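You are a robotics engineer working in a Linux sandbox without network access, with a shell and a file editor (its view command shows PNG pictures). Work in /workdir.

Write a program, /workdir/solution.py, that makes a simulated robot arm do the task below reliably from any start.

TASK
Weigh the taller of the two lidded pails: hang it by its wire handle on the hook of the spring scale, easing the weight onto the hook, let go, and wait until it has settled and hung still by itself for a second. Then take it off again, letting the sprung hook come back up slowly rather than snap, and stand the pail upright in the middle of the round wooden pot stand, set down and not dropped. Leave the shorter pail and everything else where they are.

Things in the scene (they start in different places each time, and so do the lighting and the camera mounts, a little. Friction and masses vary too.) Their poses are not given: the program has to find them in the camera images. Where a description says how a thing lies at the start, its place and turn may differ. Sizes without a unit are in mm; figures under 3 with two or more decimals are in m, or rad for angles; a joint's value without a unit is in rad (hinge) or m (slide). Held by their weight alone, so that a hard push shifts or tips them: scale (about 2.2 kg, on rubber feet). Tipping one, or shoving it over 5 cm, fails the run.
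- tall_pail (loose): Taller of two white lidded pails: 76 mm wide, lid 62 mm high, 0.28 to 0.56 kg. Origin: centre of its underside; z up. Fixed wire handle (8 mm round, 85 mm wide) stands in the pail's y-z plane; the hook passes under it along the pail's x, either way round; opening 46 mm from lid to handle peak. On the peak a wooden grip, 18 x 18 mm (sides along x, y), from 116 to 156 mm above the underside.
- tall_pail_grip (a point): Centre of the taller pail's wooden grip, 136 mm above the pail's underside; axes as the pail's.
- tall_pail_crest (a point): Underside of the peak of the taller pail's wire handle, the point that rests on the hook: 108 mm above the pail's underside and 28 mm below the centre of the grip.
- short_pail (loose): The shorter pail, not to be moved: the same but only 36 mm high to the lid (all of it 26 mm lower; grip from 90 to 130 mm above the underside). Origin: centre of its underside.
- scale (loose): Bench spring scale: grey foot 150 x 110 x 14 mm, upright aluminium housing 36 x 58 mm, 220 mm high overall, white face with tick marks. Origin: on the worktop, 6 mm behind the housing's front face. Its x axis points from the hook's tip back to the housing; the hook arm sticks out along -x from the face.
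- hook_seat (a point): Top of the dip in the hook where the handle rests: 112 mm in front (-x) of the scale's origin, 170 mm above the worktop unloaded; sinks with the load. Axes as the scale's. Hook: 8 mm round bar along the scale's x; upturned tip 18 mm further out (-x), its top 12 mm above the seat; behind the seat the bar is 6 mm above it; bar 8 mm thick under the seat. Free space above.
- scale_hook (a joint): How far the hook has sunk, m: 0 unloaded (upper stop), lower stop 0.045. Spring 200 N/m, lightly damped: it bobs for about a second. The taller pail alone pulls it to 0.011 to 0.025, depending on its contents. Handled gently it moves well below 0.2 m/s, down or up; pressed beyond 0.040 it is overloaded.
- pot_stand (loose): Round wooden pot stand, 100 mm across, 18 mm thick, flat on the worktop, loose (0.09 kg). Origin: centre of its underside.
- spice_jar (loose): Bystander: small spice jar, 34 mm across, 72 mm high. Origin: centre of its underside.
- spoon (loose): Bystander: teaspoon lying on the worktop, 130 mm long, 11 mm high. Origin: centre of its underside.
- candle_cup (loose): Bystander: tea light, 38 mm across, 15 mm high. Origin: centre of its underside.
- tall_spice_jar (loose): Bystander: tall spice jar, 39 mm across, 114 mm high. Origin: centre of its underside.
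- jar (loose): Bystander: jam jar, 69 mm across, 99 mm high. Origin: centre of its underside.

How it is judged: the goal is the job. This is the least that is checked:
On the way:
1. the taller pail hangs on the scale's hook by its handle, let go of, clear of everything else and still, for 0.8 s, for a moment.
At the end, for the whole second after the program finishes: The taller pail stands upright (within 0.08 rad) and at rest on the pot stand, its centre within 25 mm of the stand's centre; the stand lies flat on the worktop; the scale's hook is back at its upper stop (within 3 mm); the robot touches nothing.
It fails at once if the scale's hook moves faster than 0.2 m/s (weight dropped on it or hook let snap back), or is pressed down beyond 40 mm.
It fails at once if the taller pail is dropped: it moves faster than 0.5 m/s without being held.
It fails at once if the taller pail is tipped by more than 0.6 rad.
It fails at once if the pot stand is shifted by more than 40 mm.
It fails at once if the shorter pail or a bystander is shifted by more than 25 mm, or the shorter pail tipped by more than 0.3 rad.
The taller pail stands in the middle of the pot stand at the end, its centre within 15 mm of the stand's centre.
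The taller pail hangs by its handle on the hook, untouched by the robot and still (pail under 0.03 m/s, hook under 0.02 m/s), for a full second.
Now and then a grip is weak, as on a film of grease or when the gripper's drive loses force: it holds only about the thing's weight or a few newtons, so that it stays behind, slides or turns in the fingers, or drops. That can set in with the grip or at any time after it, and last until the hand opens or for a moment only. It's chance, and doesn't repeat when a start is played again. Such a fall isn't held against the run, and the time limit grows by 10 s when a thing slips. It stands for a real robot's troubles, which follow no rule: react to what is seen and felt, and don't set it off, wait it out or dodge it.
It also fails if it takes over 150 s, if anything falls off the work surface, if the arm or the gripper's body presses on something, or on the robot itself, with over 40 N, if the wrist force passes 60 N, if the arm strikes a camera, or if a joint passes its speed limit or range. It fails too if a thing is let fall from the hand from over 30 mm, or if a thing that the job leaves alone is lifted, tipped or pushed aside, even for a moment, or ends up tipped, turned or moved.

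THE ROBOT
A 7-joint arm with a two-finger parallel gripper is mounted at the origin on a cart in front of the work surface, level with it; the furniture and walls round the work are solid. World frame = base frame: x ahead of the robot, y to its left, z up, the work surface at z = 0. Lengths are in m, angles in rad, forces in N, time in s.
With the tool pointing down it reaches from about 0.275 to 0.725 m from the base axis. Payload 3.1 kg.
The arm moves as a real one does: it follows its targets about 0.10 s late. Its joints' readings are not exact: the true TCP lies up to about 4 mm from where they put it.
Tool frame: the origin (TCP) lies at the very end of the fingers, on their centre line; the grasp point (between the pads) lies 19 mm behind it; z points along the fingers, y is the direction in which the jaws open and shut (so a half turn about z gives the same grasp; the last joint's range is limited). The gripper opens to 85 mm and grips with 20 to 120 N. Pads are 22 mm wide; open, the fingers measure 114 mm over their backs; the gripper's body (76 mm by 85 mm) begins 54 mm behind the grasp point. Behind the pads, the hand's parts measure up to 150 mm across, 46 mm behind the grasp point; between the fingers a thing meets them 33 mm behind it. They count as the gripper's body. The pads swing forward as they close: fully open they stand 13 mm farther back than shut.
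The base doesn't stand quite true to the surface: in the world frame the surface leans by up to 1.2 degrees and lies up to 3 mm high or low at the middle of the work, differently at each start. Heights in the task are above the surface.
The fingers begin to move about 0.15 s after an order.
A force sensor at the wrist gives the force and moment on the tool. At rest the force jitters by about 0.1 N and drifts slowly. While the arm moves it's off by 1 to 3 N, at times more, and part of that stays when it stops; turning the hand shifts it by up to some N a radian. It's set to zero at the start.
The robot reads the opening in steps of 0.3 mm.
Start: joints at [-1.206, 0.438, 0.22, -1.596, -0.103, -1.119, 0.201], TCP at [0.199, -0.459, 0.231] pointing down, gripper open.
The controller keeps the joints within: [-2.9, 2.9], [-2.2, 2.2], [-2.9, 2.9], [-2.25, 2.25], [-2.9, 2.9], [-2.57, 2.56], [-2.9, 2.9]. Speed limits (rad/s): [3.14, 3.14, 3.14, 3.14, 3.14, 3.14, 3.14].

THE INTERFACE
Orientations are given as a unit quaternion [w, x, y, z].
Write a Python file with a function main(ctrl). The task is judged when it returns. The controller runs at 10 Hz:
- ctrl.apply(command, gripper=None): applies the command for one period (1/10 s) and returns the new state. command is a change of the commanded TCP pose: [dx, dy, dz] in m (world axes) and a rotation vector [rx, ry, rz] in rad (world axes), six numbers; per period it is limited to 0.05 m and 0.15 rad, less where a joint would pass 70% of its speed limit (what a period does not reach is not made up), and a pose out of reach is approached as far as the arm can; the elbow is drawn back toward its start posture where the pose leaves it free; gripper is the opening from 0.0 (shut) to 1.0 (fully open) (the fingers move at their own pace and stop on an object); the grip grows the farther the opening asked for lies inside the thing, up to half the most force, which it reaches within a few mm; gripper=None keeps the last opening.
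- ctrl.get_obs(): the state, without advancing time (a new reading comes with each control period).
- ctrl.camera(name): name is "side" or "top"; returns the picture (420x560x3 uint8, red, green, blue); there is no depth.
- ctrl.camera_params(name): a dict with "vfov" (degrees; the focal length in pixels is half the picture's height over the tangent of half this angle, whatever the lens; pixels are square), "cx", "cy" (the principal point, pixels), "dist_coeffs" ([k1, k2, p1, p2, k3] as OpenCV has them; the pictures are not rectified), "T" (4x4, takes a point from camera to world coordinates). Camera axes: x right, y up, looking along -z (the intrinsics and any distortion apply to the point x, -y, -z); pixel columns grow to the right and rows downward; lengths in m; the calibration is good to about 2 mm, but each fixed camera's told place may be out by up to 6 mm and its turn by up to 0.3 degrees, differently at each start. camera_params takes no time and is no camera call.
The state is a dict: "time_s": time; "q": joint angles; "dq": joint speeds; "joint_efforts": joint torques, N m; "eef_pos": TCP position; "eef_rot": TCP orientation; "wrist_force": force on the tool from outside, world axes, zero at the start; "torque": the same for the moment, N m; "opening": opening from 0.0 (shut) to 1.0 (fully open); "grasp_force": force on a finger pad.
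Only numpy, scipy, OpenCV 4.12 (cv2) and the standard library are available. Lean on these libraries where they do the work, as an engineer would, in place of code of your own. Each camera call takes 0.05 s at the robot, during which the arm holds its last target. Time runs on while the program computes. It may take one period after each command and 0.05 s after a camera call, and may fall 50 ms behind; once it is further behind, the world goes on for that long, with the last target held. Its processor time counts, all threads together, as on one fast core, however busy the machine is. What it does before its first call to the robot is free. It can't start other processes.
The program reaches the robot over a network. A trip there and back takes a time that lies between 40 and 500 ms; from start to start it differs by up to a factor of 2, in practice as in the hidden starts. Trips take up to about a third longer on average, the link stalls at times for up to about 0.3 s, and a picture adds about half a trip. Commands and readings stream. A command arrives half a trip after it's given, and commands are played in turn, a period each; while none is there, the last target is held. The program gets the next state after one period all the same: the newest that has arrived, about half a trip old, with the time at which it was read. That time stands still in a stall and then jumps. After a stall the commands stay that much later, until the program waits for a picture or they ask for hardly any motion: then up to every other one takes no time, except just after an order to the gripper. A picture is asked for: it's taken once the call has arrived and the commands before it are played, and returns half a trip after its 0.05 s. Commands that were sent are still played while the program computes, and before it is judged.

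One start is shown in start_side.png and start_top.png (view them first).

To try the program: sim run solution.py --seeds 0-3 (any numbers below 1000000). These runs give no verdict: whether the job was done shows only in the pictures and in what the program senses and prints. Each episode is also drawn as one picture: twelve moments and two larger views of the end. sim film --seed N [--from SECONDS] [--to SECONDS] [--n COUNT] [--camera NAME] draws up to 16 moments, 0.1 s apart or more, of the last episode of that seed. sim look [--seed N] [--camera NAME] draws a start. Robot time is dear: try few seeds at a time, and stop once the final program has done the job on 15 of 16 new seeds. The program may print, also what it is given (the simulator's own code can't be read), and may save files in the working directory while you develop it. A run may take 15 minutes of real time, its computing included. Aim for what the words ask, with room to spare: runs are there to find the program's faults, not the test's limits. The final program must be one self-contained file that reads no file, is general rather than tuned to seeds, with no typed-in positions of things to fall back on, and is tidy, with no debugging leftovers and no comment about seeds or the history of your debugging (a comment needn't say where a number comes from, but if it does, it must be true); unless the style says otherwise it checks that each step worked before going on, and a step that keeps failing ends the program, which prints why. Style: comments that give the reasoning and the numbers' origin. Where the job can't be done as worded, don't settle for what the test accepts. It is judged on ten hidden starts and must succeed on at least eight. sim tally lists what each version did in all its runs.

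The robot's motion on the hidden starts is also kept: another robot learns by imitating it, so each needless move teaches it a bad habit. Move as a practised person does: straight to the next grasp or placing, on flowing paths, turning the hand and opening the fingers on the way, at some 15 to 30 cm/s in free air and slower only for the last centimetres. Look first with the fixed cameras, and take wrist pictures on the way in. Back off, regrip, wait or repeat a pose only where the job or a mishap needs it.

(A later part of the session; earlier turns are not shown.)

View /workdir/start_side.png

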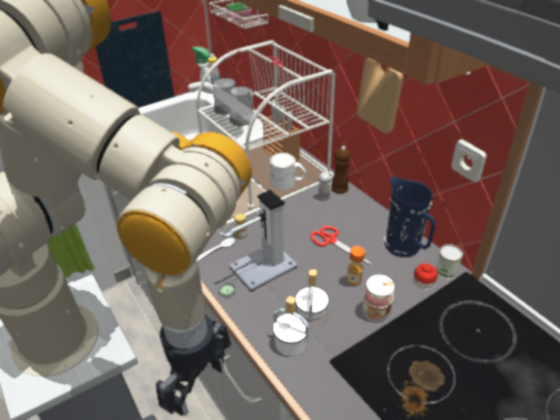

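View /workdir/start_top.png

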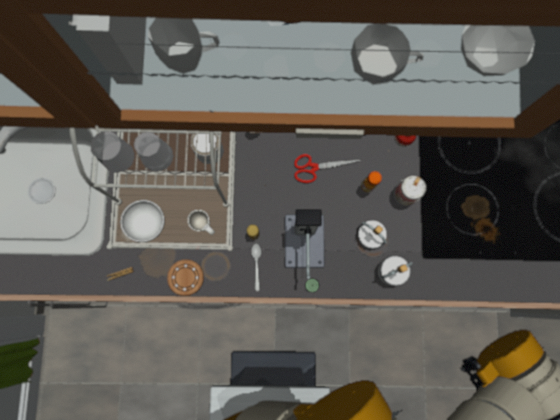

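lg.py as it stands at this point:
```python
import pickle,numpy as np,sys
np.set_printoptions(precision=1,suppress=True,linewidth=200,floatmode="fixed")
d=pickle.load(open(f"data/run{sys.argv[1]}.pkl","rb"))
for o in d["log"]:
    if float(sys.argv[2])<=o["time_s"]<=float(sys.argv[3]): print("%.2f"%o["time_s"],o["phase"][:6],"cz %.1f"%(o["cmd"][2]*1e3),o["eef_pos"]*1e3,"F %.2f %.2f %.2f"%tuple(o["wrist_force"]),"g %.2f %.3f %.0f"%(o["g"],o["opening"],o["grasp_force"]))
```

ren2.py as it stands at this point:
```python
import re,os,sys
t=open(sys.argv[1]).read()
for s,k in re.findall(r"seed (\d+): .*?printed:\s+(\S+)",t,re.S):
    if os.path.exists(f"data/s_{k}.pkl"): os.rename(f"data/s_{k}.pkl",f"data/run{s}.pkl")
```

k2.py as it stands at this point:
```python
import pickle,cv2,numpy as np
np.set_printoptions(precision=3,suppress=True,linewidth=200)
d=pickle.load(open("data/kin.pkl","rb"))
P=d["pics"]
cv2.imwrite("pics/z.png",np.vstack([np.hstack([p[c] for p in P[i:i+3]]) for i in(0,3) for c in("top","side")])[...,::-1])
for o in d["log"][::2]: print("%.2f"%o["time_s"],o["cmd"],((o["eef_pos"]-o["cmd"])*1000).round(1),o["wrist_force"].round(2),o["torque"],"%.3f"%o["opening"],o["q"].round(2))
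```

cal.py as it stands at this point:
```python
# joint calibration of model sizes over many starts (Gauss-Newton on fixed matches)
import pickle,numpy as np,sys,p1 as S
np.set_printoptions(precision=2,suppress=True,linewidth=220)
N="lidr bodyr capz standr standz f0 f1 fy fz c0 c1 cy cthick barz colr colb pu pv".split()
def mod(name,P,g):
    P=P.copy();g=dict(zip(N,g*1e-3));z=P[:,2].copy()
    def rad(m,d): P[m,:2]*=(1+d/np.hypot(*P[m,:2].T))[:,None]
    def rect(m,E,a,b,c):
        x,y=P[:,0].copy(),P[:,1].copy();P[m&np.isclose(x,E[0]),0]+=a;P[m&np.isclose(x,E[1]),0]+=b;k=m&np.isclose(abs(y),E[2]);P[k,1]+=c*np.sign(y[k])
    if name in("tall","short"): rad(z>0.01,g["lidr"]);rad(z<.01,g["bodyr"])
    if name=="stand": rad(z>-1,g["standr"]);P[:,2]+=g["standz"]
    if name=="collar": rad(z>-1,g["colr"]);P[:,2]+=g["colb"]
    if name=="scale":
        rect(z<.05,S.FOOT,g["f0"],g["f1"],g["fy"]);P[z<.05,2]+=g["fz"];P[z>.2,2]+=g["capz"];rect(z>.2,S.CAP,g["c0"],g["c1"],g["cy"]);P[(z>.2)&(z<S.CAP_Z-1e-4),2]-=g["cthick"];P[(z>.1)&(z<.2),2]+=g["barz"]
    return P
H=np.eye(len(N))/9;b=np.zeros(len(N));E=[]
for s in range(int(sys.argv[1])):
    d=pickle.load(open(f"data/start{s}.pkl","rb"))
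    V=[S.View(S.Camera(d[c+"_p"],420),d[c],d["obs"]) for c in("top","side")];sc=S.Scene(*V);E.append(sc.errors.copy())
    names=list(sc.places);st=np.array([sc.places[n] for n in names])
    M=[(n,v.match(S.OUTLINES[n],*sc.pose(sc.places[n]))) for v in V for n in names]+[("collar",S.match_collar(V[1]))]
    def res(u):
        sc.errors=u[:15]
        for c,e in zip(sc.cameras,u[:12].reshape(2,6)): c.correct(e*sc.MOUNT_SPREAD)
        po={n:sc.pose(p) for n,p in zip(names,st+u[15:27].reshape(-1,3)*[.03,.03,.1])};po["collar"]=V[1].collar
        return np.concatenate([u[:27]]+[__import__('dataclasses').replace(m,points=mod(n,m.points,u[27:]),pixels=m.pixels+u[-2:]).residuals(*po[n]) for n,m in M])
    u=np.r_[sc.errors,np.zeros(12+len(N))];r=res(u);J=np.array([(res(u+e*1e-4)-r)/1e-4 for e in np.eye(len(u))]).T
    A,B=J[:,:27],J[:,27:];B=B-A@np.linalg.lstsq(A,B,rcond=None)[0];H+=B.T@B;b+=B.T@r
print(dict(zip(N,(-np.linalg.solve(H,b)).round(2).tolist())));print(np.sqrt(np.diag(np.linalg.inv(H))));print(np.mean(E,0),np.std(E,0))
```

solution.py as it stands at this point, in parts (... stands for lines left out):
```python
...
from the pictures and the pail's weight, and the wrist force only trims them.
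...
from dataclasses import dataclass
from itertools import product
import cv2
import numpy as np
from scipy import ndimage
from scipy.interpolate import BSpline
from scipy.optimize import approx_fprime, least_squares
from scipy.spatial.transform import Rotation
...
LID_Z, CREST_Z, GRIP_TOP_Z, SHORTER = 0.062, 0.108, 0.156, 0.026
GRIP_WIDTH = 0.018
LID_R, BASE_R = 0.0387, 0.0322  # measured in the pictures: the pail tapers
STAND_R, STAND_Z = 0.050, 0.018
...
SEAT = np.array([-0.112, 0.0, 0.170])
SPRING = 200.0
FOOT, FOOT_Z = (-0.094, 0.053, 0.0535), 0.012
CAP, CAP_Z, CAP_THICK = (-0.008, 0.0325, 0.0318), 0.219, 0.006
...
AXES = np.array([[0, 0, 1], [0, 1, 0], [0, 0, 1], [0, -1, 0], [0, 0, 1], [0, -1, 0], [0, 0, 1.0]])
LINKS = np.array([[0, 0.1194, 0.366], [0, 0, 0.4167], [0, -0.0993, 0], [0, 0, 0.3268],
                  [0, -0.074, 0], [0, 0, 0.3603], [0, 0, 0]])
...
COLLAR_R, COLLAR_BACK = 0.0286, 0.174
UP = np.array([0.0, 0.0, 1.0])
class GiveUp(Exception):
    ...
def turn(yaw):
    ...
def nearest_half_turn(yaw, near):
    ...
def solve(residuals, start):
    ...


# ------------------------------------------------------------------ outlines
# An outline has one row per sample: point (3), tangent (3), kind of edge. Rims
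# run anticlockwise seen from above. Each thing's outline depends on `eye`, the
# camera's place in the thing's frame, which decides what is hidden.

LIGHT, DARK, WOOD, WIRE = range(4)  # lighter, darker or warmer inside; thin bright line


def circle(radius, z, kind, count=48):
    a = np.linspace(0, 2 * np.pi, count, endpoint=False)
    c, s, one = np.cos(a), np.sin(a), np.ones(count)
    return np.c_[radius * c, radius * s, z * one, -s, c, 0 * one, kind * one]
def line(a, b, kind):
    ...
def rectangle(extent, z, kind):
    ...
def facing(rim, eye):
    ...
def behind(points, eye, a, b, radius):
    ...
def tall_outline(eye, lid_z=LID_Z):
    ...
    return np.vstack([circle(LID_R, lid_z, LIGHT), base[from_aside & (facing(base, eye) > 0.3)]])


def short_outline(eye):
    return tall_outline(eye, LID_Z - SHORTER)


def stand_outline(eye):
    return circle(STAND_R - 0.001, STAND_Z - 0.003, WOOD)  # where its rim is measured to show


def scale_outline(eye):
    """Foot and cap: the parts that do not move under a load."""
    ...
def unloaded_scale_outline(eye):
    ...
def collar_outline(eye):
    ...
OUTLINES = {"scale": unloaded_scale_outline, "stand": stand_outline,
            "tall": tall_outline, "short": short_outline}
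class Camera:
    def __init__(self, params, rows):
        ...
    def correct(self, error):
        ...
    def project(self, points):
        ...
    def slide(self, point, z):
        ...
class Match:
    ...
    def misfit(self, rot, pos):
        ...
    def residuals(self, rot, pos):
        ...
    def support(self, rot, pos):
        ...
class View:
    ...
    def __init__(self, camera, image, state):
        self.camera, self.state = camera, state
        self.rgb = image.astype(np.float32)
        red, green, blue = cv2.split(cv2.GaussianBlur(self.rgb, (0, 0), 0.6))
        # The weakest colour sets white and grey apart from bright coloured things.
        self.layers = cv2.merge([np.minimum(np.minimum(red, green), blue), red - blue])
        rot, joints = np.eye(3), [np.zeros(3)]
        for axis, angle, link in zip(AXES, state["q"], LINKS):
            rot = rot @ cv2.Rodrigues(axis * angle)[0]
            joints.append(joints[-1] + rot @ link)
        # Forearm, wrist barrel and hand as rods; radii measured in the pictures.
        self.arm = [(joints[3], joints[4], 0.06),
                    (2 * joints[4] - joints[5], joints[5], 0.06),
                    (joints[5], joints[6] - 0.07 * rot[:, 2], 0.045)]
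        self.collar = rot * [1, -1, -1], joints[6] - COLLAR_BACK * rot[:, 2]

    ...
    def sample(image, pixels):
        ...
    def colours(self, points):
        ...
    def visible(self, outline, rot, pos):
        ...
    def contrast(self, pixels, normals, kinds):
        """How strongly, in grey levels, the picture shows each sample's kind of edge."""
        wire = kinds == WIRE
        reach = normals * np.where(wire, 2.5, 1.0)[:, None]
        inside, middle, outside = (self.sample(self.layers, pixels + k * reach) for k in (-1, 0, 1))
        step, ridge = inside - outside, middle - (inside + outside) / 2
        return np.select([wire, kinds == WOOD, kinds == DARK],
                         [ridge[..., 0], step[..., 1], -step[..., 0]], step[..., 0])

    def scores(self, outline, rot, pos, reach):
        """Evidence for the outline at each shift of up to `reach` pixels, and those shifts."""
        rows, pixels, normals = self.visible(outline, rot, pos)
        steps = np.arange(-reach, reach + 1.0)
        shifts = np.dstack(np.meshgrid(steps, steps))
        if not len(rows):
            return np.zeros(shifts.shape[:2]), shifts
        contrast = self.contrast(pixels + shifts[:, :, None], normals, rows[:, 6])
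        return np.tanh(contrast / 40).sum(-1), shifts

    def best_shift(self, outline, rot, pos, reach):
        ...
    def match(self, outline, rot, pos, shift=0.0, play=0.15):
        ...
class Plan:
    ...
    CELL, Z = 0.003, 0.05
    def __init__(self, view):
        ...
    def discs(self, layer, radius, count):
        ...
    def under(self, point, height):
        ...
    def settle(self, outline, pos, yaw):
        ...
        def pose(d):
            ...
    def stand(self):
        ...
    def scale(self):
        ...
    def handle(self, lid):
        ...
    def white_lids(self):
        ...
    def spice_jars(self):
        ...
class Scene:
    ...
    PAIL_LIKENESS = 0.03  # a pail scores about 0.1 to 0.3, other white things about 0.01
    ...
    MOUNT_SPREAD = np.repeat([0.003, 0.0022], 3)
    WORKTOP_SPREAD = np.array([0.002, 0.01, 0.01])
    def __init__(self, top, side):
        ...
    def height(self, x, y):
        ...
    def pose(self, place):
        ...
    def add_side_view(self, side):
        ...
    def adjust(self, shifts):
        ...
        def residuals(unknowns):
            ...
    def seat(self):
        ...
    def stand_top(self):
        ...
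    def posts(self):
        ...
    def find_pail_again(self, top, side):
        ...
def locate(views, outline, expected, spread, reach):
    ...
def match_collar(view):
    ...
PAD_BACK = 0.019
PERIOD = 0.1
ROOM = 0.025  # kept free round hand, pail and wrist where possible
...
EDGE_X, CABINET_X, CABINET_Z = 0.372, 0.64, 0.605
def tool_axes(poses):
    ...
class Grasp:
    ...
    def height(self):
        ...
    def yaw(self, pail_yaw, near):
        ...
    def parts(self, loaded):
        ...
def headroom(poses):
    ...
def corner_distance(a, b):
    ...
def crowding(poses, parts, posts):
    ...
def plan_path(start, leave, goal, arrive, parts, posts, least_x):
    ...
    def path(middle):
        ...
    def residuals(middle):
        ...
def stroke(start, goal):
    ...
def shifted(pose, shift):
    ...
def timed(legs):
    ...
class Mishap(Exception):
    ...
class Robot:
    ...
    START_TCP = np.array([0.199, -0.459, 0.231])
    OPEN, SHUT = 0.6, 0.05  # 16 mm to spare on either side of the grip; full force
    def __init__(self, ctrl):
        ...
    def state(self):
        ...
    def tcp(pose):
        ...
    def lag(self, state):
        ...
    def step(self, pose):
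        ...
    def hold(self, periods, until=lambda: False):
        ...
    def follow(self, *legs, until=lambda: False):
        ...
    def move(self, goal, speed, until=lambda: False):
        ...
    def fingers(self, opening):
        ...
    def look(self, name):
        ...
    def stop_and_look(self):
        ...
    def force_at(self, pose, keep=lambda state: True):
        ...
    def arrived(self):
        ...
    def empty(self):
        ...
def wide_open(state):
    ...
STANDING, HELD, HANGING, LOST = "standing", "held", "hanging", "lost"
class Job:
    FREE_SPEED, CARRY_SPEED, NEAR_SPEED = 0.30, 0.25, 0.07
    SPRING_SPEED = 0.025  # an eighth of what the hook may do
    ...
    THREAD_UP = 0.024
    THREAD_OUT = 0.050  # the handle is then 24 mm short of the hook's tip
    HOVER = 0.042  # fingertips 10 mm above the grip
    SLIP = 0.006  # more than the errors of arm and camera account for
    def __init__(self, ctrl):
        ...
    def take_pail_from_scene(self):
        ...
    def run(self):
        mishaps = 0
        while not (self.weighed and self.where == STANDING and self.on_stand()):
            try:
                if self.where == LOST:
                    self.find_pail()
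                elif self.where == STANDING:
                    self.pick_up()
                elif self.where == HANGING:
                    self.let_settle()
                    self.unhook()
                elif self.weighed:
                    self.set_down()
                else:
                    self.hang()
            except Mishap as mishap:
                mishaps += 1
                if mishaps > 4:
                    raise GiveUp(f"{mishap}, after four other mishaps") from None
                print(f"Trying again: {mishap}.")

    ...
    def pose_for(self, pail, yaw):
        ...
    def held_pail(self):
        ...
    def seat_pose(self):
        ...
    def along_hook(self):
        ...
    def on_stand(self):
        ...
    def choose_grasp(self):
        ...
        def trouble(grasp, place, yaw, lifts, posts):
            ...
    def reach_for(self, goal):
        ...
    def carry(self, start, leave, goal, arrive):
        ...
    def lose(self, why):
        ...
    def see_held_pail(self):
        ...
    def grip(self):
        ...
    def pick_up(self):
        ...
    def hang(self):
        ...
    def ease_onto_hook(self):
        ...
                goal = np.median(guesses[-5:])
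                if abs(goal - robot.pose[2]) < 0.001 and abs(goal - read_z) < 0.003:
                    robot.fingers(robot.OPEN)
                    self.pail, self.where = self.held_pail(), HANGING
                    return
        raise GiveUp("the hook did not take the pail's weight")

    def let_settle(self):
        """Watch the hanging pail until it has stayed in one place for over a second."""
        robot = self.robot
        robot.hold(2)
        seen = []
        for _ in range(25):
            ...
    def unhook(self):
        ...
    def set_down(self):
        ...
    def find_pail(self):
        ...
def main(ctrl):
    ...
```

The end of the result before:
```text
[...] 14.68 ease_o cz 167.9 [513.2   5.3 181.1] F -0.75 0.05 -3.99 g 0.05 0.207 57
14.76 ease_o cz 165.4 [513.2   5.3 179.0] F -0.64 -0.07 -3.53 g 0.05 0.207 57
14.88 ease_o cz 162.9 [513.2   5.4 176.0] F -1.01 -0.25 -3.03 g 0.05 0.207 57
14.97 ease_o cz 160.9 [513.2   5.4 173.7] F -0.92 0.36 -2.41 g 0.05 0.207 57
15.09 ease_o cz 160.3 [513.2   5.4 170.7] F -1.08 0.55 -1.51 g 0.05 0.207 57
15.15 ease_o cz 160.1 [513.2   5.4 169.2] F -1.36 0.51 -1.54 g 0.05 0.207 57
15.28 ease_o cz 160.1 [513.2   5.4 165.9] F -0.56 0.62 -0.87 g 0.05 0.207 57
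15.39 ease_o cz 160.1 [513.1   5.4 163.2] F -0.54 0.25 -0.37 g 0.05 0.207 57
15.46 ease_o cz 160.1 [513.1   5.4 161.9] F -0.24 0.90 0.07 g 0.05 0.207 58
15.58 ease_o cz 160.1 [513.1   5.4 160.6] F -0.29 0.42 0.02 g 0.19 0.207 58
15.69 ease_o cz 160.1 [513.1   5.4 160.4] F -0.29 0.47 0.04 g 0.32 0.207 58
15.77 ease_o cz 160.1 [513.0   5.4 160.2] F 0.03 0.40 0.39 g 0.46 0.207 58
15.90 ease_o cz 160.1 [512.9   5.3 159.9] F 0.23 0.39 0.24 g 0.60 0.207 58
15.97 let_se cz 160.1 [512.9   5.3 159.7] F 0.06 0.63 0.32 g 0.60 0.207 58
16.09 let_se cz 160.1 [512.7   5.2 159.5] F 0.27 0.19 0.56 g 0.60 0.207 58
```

```bash
cd /workdir; python3 lg.py 3 19.5 40 | awk '$1<24.2||$1>27'; cat > vp.py <<'E'
import pickle,numpy as np,sys,cv2,solution as S
rows=[]
for s in sys.argv[1:]:
    d=pickle.load(open(f"data/run{s}.pkl","rb"));cam=S.Camera(d["side_p"],420);r=[];n=0
    for name,im,o,ph in d["pics"][2:]:
        if name!="side":continue
        n=n+1 if ph=="let_settle" else 0
        if n>1: continue
        c=cam.project(o["eef_pos"]-[0,0,.04])
        z=cv2.resize(cv2.getRectSubPix(im,(110,110),tuple(np.rint(c)+.5))[...,::-1],None,fx=3,fy=3,interpolation=cv2.INTER_CUBIC);cv2.putText(z,f"{s} {ph} {o['time_s']:.1f}",(3,14),0,.5,(0,255,0));r.append(z)
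    while len(r)%6: r.append(0*r[0])
    rows+=[np.hstack(r[i:i+6]) for i in range(0,len(r),6)]
cv2.imwrite("pics/z.png",np.vstack(rows))
E
python3 vp.py 0 3
```

View /workdir/pics/z.png

View /workdir/pics/film_39_3.png

```text
19.96 unhook cz 164.7 [ 443.0 -103.3  165.0] F 0.11 -0.52 -0.06 g 0.46 0.600 0
20.06 unhook cz 164.7 [ 443.0 -103.3  165.0] F 0.01 -0.14 0.02 g 0.33 0.600 0
20.12 unhook cz 164.7 [ 443.0 -103.3  165.0] F 0.11 -0.23 -0.20 g 0.19 0.600 0
20.25 unhook cz 164.7 [ 443.0 -103.3  165.0] F 0.12 -0.23 -0.26 g 0.05 0.600 0
20.34 unhook cz 164.7 [ 443.0 -103.3  165.0] F 0.03 -0.44 -0.03 g 0.05 0.600 0
20.45 unhook cz 164.7 [ 443.6 -102.9  165.3] F -0.10 -0.49 -0.41 g 0.05 0.516 0
20.56 unhook cz 164.7 [ 443.4 -103.1  165.2] F -0.12 -0.03 -0.55 g 0.05 0.366 0
20.66 unhook cz 164.7 [ 443.2 -103.2  165.1] F 0.14 -0.21 -0.48 g 0.05 0.228 0
20.73 unhook cz 164.7 [ 442.9 -103.2  165.1] F -0.58 0.01 -0.48 g 0.05 0.198 60
20.86 unhook cz 165.2 [ 442.9 -103.2  165.0] F -0.50 -0.08 -0.32 g 0.05 0.198 60
20.95 unhook cz 166.0 [ 442.9 -103.3  165.0] F -0.51 0.29 -0.07 g 0.05 0.198 60
21.00 unhook cz 167.7 [ 442.9 -103.3  165.0] F -0.64 0.41 -0.14 g 0.05 0.198 60
21.15 unhook cz 169.9 [ 442.9 -103.3  165.0] F -0.80 0.28 -0.30 g 0.05 0.198 60
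21.26 unhook cz 172.4 [ 443.0 -103.3  165.0] F -1.02 0.39 -0.22 g 0.05 0.198 60
21.36 unhook cz 174.9 [ 443.0 -103.3  165.4] F -0.39 0.44 -0.36 g 0.05 0.198 60
21.44 unhook cz 177.4 [ 442.9 -103.3  166.1] F 0.24 0.15 -0.49 g 0.05 0.198 60
21.52 unhook cz 179.9 [ 442.7 -103.3  167.0] F 1.36 0.57 -0.66 g 0.05 0.198 60
21.60 unhook cz 182.4 [ 441.8 -103.4  168.3] F 0.37 0.54 -0.79 g 0.05 0.198 60
21.75 unhook cz 184.9 [ 441.3 -103.6  171.7] F 0.09 1.08 -1.51 g 0.05 0.198 60
21.86 unhook cz 187.4 [ 441.8 -103.9  174.9] F -0.09 0.59 -2.35 g 0.05 0.198 60
21.96 unhook cz 189.9 [ 442.5 -104.0  177.6] F -0.65 0.35 -3.04 g 0.05 0.198 59
22.04 unhook cz 192.4 [ 442.8 -104.0  179.8] F 0.19 0.14 -3.46 g 0.05 0.198 59
22.16 unhook cz 194.9 [ 442.9 -103.7  182.6] F -0.03 -0.30 -4.45 g 0.05 0.198 59
22.23 unhook cz 197.4 [ 442.9 -103.6  184.2] F -0.11 -0.27 -4.21 g 0.05 0.198 59
22.34 unhook cz 199.9 [ 442.9 -103.4  187.1] F -0.44 0.54 -4.39 g 0.05 0.198 59
22.45 unhook cz 202.4 [ 442.9 -103.3  189.8] F -0.42 -0.25 -4.85 g 0.05 0.198 59
22.52 unhook cz 204.9 [ 442.9 -103.3  191.5] F 0.12 -0.33 -5.07 g 0.05 0.198 59
22.63 unhook cz 207.0 [ 443.0 -103.3  194.4] F 0.16 -0.13 -4.84 g 0.05 0.198 59
22.74 unhook cz 208.7 [ 443.0 -103.3  197.2] F 0.71 0.07 -4.91 g 0.05 0.198 59
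22.85 unhook cz 209.6 [ 443.0 -103.3  199.9] F 0.27 -0.00 -5.15 g 0.05 0.198 59
22.93 unhook cz 210.0 [ 443.0 -103.3  202.0] F 0.34 -0.32 -4.99 g 0.05 0.198 59
23.02 unhook cz 210.0 [ 443.0 -103.3  204.3] F 0.28 -0.14 -5.23 g 0.05 0.198 59
23.15 see_he cz 210.0 [ 443.1 -103.3  207.1] F 0.23 -0.11 -5.27 g 0.05 0.198 59
23.26 see_he cz 210.0 [ 443.1 -103.3  208.9] F 0.04 0.04 -4.82 g 0.05 0.198 59
24.15 set_do cz 210.0 [ 443.3 -102.8  210.3] F -0.05 0.02 -5.24 g 0.05 0.198 59
27.16 see_he cz 170.8 [441.1 137.2 172.1] F -0.16 -0.43 -5.23 g 0.05 0.198 59
27.25 see_he cz 167.5 [441.1 137.1 172.1] F 0.08 -0.22 -5.14 g 0.05 0.198 59
27.34 see_he cz 161.9 [441.1 137.0 172.1] F 0.09 -0.22 -5.25 g 0.05 0.198 59
27.43 see_he cz 155.4 [441.2 137.0 172.1] F -0.10 -0.13 -5.26 g 0.05 0.198 59
27.54 see_he cz 150.9 [441.3 137.1 172.0] F -0.15 -0.24 -5.41 g 0.05 0.198 59
27.64 see_he cz 148.7 [441.5 137.4 171.2] F -0.49 -0.22 -4.92 g 0.05 0.198 59
27.73 see_he cz 148.4 [442.4 138.4 169.4] F 0.14 -0.44 -4.46 g 0.05 0.198 59
27.86 see_he cz 148.3 [443.4 139.5 163.2] F 0.59 0.04 -4.44 g 0.05 0.198 59
27.93 see_he cz 148.2 [442.0 138.9 157.8] F 0.99 0.02 -5.74 g 0.05 0.198 59
28.03 see_he cz 148.1 [440.9 138.5 152.1] F -0.38 0.15 -5.89 g 0.05 0.198 59
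28.15 see_he cz 147.9 [441.0 138.6 149.1] F 0.28 -0.05 -5.51 g 0.05 0.198 59
28.26 see_he cz 147.8 [441.2 138.6 148.8] F -0.10 -0.18 -5.14 g 0.05 0.198 59
28.34 see_he cz 147.6 [441.3 138.6 148.8] F -0.12 0.05 -4.90 g 0.05 0.198 59
28.42 see_he cz 147.3 [441.3 138.5 148.9] F 0.21 -0.04 -4.90 g 0.05 0.198 59
28.55 see_he cz 147.0 [441.4 138.4 148.9] F 0.12 0.02 -4.80 g 0.05 0.198 59
28.65 see_he cz 146.7 [441.2 138.2 148.4] F -0.06 -0.28 -5.37 g 0.05 0.198 59
28.73 see_he cz 146.4 [441.3 138.2 148.2] F 0.35 -0.14 -4.84 g 0.05 0.198 59
28.85 see_he cz 146.1 [441.3 138.1 148.0] F 0.09 -0.16 -4.81 g 0.05 0.198 59
28.95 see_he cz 145.8 [441.4 138.0 147.8] F 0.19 -0.34 -4.91 g 0.05 0.198 59
29.05 see_he cz 145.5 [441.4 138.0 147.5] F 0.02 0.07 -5.12 g 0.05 0.198 59
29.16 see_he cz 145.2 [441.1 138.2 147.1] F 0.01 0.04 -5.29 g 0.05 0.198 59
29.25 see_he cz 144.9 [441.1 138.3 146.8] F 0.07 0.32 -4.92 g 0.05 0.198 59
29.32 see_he cz 144.6 [441.0 138.3 146.6] F -0.16 0.16 -4.83 g 0.05 0.198 59
29.46 see_he cz 144.3 [441.0 138.4 146.2] F -0.11 0.13 -4.73 g 0.05 0.198 59
29.56 see_he cz 144.0 [441.0 138.5 145.9] F 0.29 -0.07 -5.10 g 0.05 0.198 59
29.61 see_he cz 143.7 [441.0 138.5 145.7] F 0.13 0.07 -4.91 g 0.05 0.198 59
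29.75 see_he cz 143.4 [441.1 138.5 145.3] F 0.50 -0.05 -4.79 g 0.05 0.198 59
29.85 see_he cz 143.1 [441.1 138.6 145.0] F 0.30 0.08 -4.82 g 0.05 0.198 59
29.91 see_he cz 142.8 [441.1 138.6 144.8] F 0.45 -0.04 -4.57 g 0.05 0.198 59
30.05 see_he cz 142.5 [441.2 138.6 144.5] F 0.35 -0.17 -4.79 g 0.05 0.198 59
30.12 see_he cz 142.2 [440.9 138.5 144.2] F 0.26 -0.10 -4.58 g 0.05 0.198 59
30.26 see_he cz 141.9 [440.9 138.4 144.0] F -0.78 0.45 -1.08 g 0.05 0.198 60
30.33 see_he cz 141.7 [440.9 138.4 143.9] F -1.35 0.74 1.32 g 0.05 0.198 60
30.41 see_he cz 141.7 [441.0 138.4 143.9] F -1.99 1.33 4.63 g 0.05 0.198 60
30.53 see_he cz 143.9 [441.1 138.4 143.8] F -2.94 2.07 10.50 g 0.05 0.198 61
30.66 see_he cz 143.9 [441.1 138.3 143.8] F -3.78 2.72 14.72 g 0.19 0.198 62
30.73 see_he cz 143.9 [441.2 138.3 143.8] F -4.15 3.14 16.71 g 0.32 0.198 62
30.81 see_he cz 143.9 [441.2 138.3 143.8] F -4.57 3.92 18.68 g 0.46 0.198 62
30.88 see_he cz 143.9 [441.2 138.3 143.8] F -4.69 3.72 20.41 g 0.60 0.198 62
31.01 see_he cz 144.9 [441.2 138.3 143.8] F -4.36 3.72 20.54 g 0.60 0.198 63
31.11 see_he cz 148.9 [441.1 138.4 143.8] F -3.59 3.64 21.33 g 0.60 0.198 63
31.24 see_he cz 157.5 [441.1 138.4 143.7] F -3.40 3.49 21.30 g 0.60 0.198 63
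31.35 see_he cz 168.6 [440.3 138.1 142.5] F -0.49 -0.61 -1.17 g 0.60 0.321 0
31.46 see_he cz 178.3 [440.5 138.3 142.7] F -0.18 0.03 -0.56 g 0.60 0.468 0
31.55 see_he cz 183.8 [440.7 138.2 143.1] F 0.79 0.48 0.13 g 0.60 0.597 0
31.62 see_he cz 185.6 [438.5 137.2 143.4] F -0.58 0.01 -1.43 g 0.60 0.600 0
31.76 see_he cz 185.9 [439.2 136.8 153.0] F 0.11 -0.94 -1.20 g 0.60 0.600 0
```

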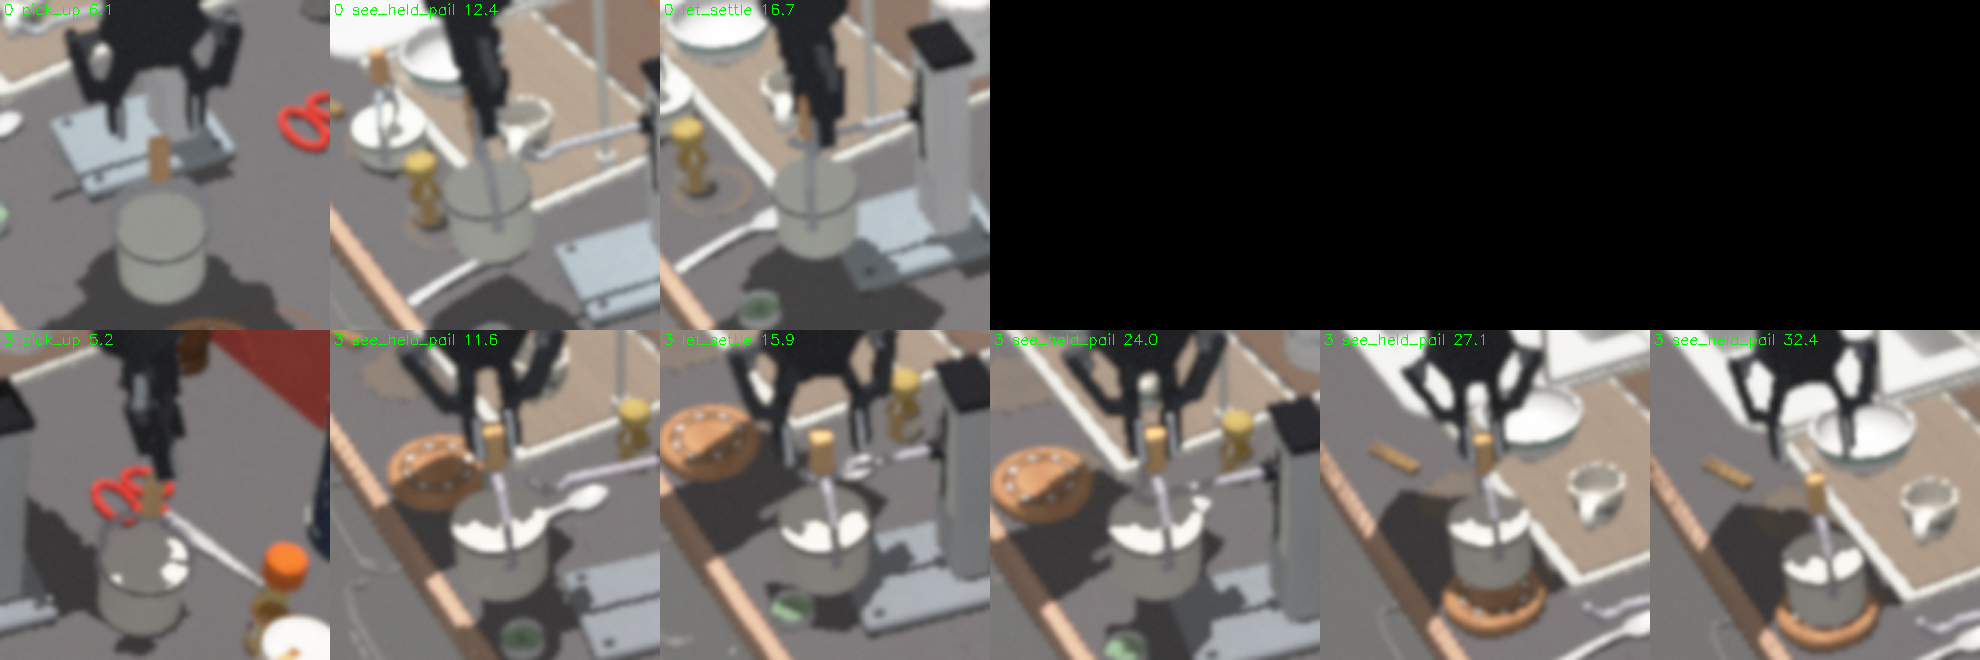

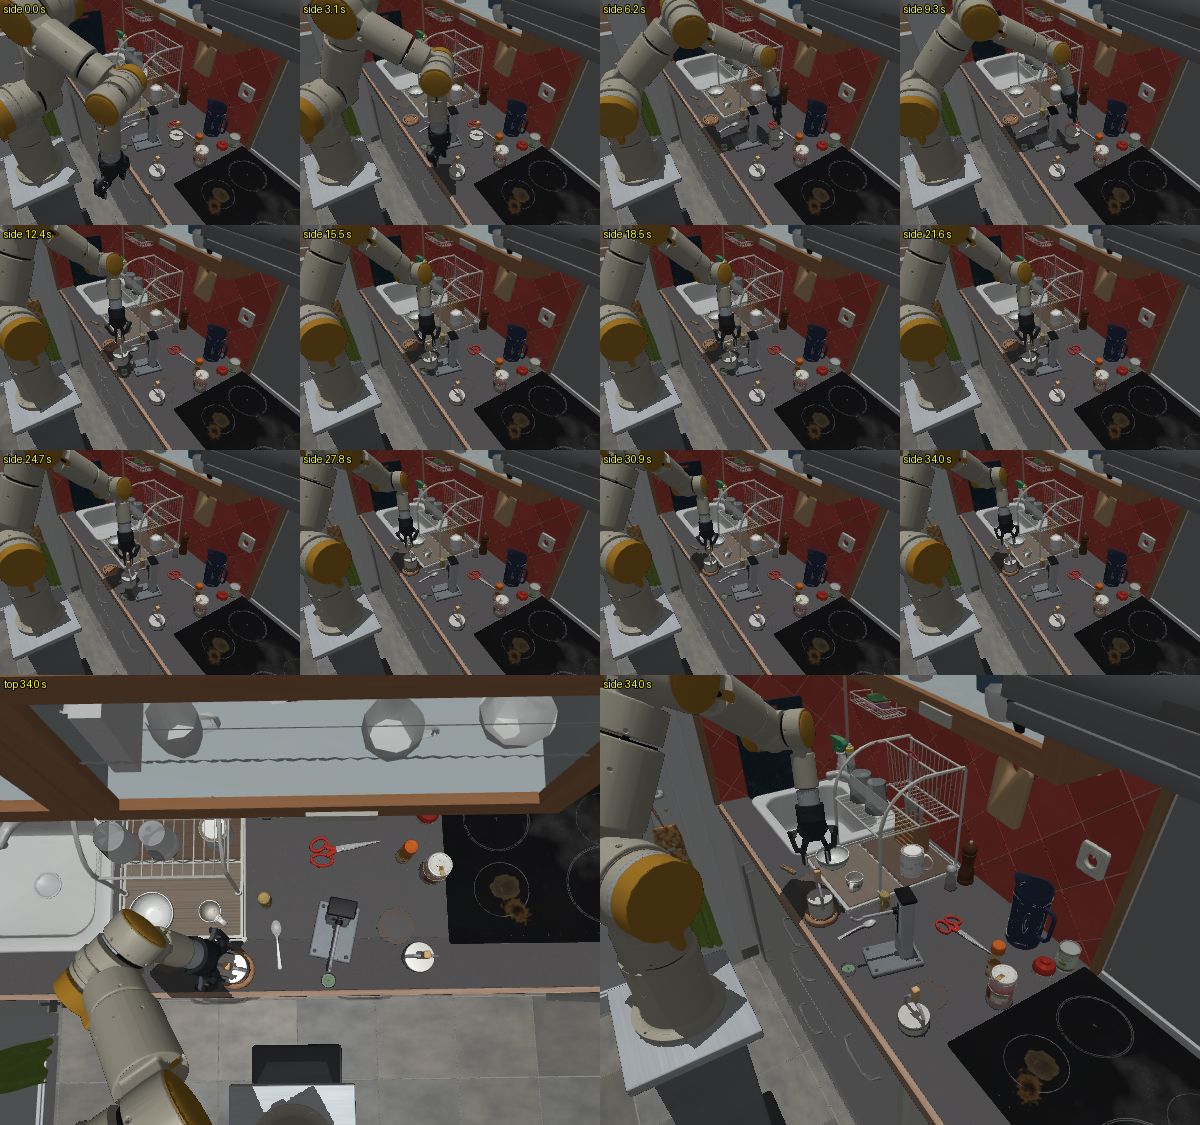

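```bash
cd /workdir; python3 - <<'E'
s=open("p1.py").read()
s=s.replace("LIGHT, DARK, WOOD, WIRE = range(4)  # lighter, darker or warmer inside; thin bright line","LIGHT, DARK, WOOD, OTHER = range(4)  # inside it is lighter, darker, warmer, or just different\nWIRE, SEAM = 4, 5  # a thin bright line, a thin dark one")
s=s.replace('''def stand_outline(''','''def shaded_outline(eye):
    """The taller pail from the side under the hand, whose shadow can make it as grey as the worktop."""
    lid, base = circle(LID_R, LID_Z, OTHER), circle(BASE_R, 0.0, OTHER)
    seam = circle(LID_R, LID_Z - 0.003, SEAM, 64)
    left = np.cross(UP, eye) / np.hypot(*eye[:2])
    flanks = [line(side * (BASE_R + 0.001) + 0.005 * UP, side * (LID_R - 0.002) + 0.055 * UP, OTHER)
              for side in (left, -left)]
    return np.vstack([lid[facing(lid, eye) < 0], base[facing(base, eye) > 0.3],
                      seam[facing(seam, eye) > 0.4], *flanks])


def stand_outline(''')
s=s.replace("blue), red - blue])","blue), red - blue,\n                                 green - (red + blue) / 2])")
a=s.index("        wire = kinds == WIRE");b=s.index("    def scores(")
s=s[:a]+'''        reach = normals * np.select([kinds == WIRE, kinds == SEAM], [2.5, 2.0], 1.0)[:, None]
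        inside, middle, outside = (self.sample(self.layers, pixels + k * reach) for k in (-1, 0, 1))
        step, ridge = inside - outside, (middle - (inside + outside) / 2)[..., 0]
        return np.select([kinds == kind for kind in (LIGHT, DARK, WOOD, OTHER, WIRE, SEAM)],
                         [step[..., 0], -step[..., 0], step[..., 1],
                          np.linalg.norm(step * [1, 1, 2], axis=-1), ridge, -2 * ridge])

'''+s[b:]
s=s.replace('''        contrast = self.contrast(pixels + shifts[:, :, None], normals, rows[:, 6])
        return np.tanh(contrast / 40).sum(-1), shifts''','''        # Contrast along the outline is clutter, not an edge of it.
        across, along = (self.contrast(pixels + shifts[:, :, None], way, rows[:, 6])
                         for way in (normals, normals[:, ::-1] * [-1, 1]))
        return np.tanh(across / (20 + 3 * np.abs(along))).sum(-1), shifts''')
open("p1.py","w").write(s)
s=open("cal.py").read().replace('pu pv"','tu tv su sv"').replace("m.pixels+u[-2:]","m.pixels+(u[-2:] if m.camera is sc.cameras[1] else u[-4:-2])");open("cal.py","w").write(s)
E
cat p1.py p2.py > solution.py
cat > vs.py <<'E'
import pickle,numpy as np,sys,cv2,solution as S
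np.set_printoptions(precision=2,suppress=True,linewidth=200)
out=[];RES={}
for s in sys.argv[1:]:
    d=pickle.load(open(f"data/run{s}.pkl","rb"));cam=S.Camera(d["side_p"],420);prev=None
    for name,im,o,ph in d["pics"][2:]:
        if name!="side":continue
        v=S.View(cam,im,o);e=o["eef_pos"]-[0,0,.128+(.042 if o["opening"]>.4 and ph!="let_settle" else 0)]
        sc,sh=v.scores(S.shaded_outline,np.eye(3),e,14);b=sh.reshape(-1,2)[sc.argmax()];sec=sc[np.abs(sh-b).max(2)>3].max()
        p=S.locate([v],S.shaded_outline,e,[.01,.01,.01],14)
        if p is None: print(s,ph,"NONE",sc.max(),sec);p=e
        m=v.match(S.shaded_outline,np.eye(3),p);mf=m.misfit(np.eye(3),p);z=m.points[:,2]
        for k,sel in dict(lid=z>.0615,seam=(z>.056)&(z<.0615),flank=(z>.001)&(z<.056),base=z<.001).items(): RES.setdefault(k,[]).extend(mf[sel])
        px=v.visible(S.shaded_outline,np.eye(3),p)[1];ecc=""
        if ph=="let_settle":
            if prev is None: prev=v;mask=np.zeros((420,560),np.uint8);[cv2.circle(mask,tuple(np.rint(u).astype(int).tolist()),2,1,-1) for u in px]
            else: ecc=cv2.findTransformECC(prev.layers[...,0].copy(),v.layers[...,0].copy(),np.eye(2,3,dtype=np.float32),cv2.MOTION_TRANSLATION,(3,20,1e-5),mask,1)[1][:,2]
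        print(s,ph,"%.1f"%o["time_s"],"score %.0f/%.0f of %d sup %d"%(sc.max(),sec,len(px),m.support(np.eye(3),p)),(p-e)*1e3,cam.project(p),ecc)
        if len(ecc): continue
        c=np.rint(cam.project(p+[0,0,.05])).astype(int)-32
        zz=cv2.resize(cv2.getRectSubPix(im,(64,64),tuple(c+31.5))[...,::-1],None,fx=5,fy=5,interpolation=cv2.INTER_CUBIC)
        for u in ((px-c+.5)*5).astype(int): cv2.circle(zz,tuple(u.tolist()),1,(0,0,255),-1)
        cv2.putText(zz,f"{s} {ph}",(3,14),0,.5,(0,255,0));out.append(zz)
print({k:round(float(np.median(v)),2) for k,v in RES.items()})
while len(out)%6: out.append(0*out[0])
cv2.imwrite("pics/z.png",np.vstack([np.hstack(out[i:i+6]) for i in range(0,len(out),6)]))
E
export OMP_NUM_THREADS=1; python3 vs.py 0 3; python3 cal.py 36
```

View /workdir/pics/z.png

```text
0 pick_up 6.1 score 55/21 of 85 sup 59 [-9.3 -6.3  8.6] [277.77 283.51] 
0 see_held_pail 12.4 score 43/24 of 85 sup 51 [-8.31  0.66  4.72] [220.35 229.75] 
0 let_settle 16.7 score 51/23 of 83 sup 57 [-11.56  -1.4    7.76] [239.89 239.03] 
0 let_settle 17.3 score 51/22 of 83 sup 58 [-11.4   -2.07   8.25] [240.06 238.95] [0.04 0.19]
3 pick_up 5.2 score 44/24 of 85 sup 28 [-17.44  -7.35   7.29] [332.11 273.51] 
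3 see_held_pail 11.6 score 54/27 of 85 sup 51 [-0.61 -8.67  4.71] [220.87 260.04] 
3 let_settle 15.9 score 49/27 of 84 sup 29 [ 2.34  1.21 -2.6 ] [238.77 268.16] 
3 let_settle 16.6 score 52/28 of 84 sup 35 [-0.69 -3.86  1.28] [238.61 268.75] [0.13 0.43]
3 let_settle 17.3 score 52/28 of 84 sup 45 [-0.66 -4.34  0.31] [238.71 269.12] [0.32 0.27]
3 let_settle 17.9 score 52/28 of 84 sup 40 [-0.23 -3.92  0.41] [238.78 268.94] [0.35 0.23]
3 let_settle 18.6 score 51/28 of 84 sup 29 [ 0.34 -2.69  1.46] [238.74 268.27] [-0.01 -0.05]
3 let_settle 19.2 score 50/27 of 84 sup 31 [ 0.51 -2.44  1.7 ] [238.75 268.13] [-0.   -0.11]
3 let_settle 19.8 score 51/27 of 84 sup 31 [ 0.14 -2.73  1.91] [238.68 268.19] [-0.01 -0.1 ]
3 see_held_pail 24.0 score 48/23 of 84 sup 38 [-1.54 -4.43  1.37] [238.13 256.09] 
3 see_held_pail 27.1 score 56/30 of 85 sup 43 [-0.57 -8.71  1.84] [199.06 216.38] 
3 see_held_pail 32.4 score 59/31 of 85 sup 62 [ -5.22 -23.9   13.15] [199.91 224.12] 
{'lid': 0.03, 'seam': -0.69, 'flank': -0.05, 'base': 0.06}
{'lidr': 0.07, 'bodyr': -0.06, 'capz': 0.4, 'standr': 0.18, 'standz': -0.33, 'f0': 0.79, 'f1': 0.05, 'fy': -0.08, 'fz': 0.28, 'c0': -0.22, 'c1': -0.06, 'cy': -0.15, 'cthick': 0.02, 'barz': 0.61, 'colr': -0.04, 'colb': 3.58, 'tu': -2.07, 'tv': -2.8, 'su': 0.78, 'sv': -1.21}
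[0.07 0.11 0.27 0.11 0.24 1.44 1.45 0.11 0.25 1.44 1.44 0.1  0.21 0.3  0.09 0.79 0.45 0.32 0.33 0.4 ]
[ 0.24 -0.31  0.18  0.46 -0.78 -0.14  0.85 -0.3   0.94 -0.12  0.02 -0.05 -0.96  0.74  0.24] [0.56 0.61 0.43 0.6  0.69 0.46 0.53 0.7  0.62 0.56 0.56 0.53 0.65 1.15 1.02]
```

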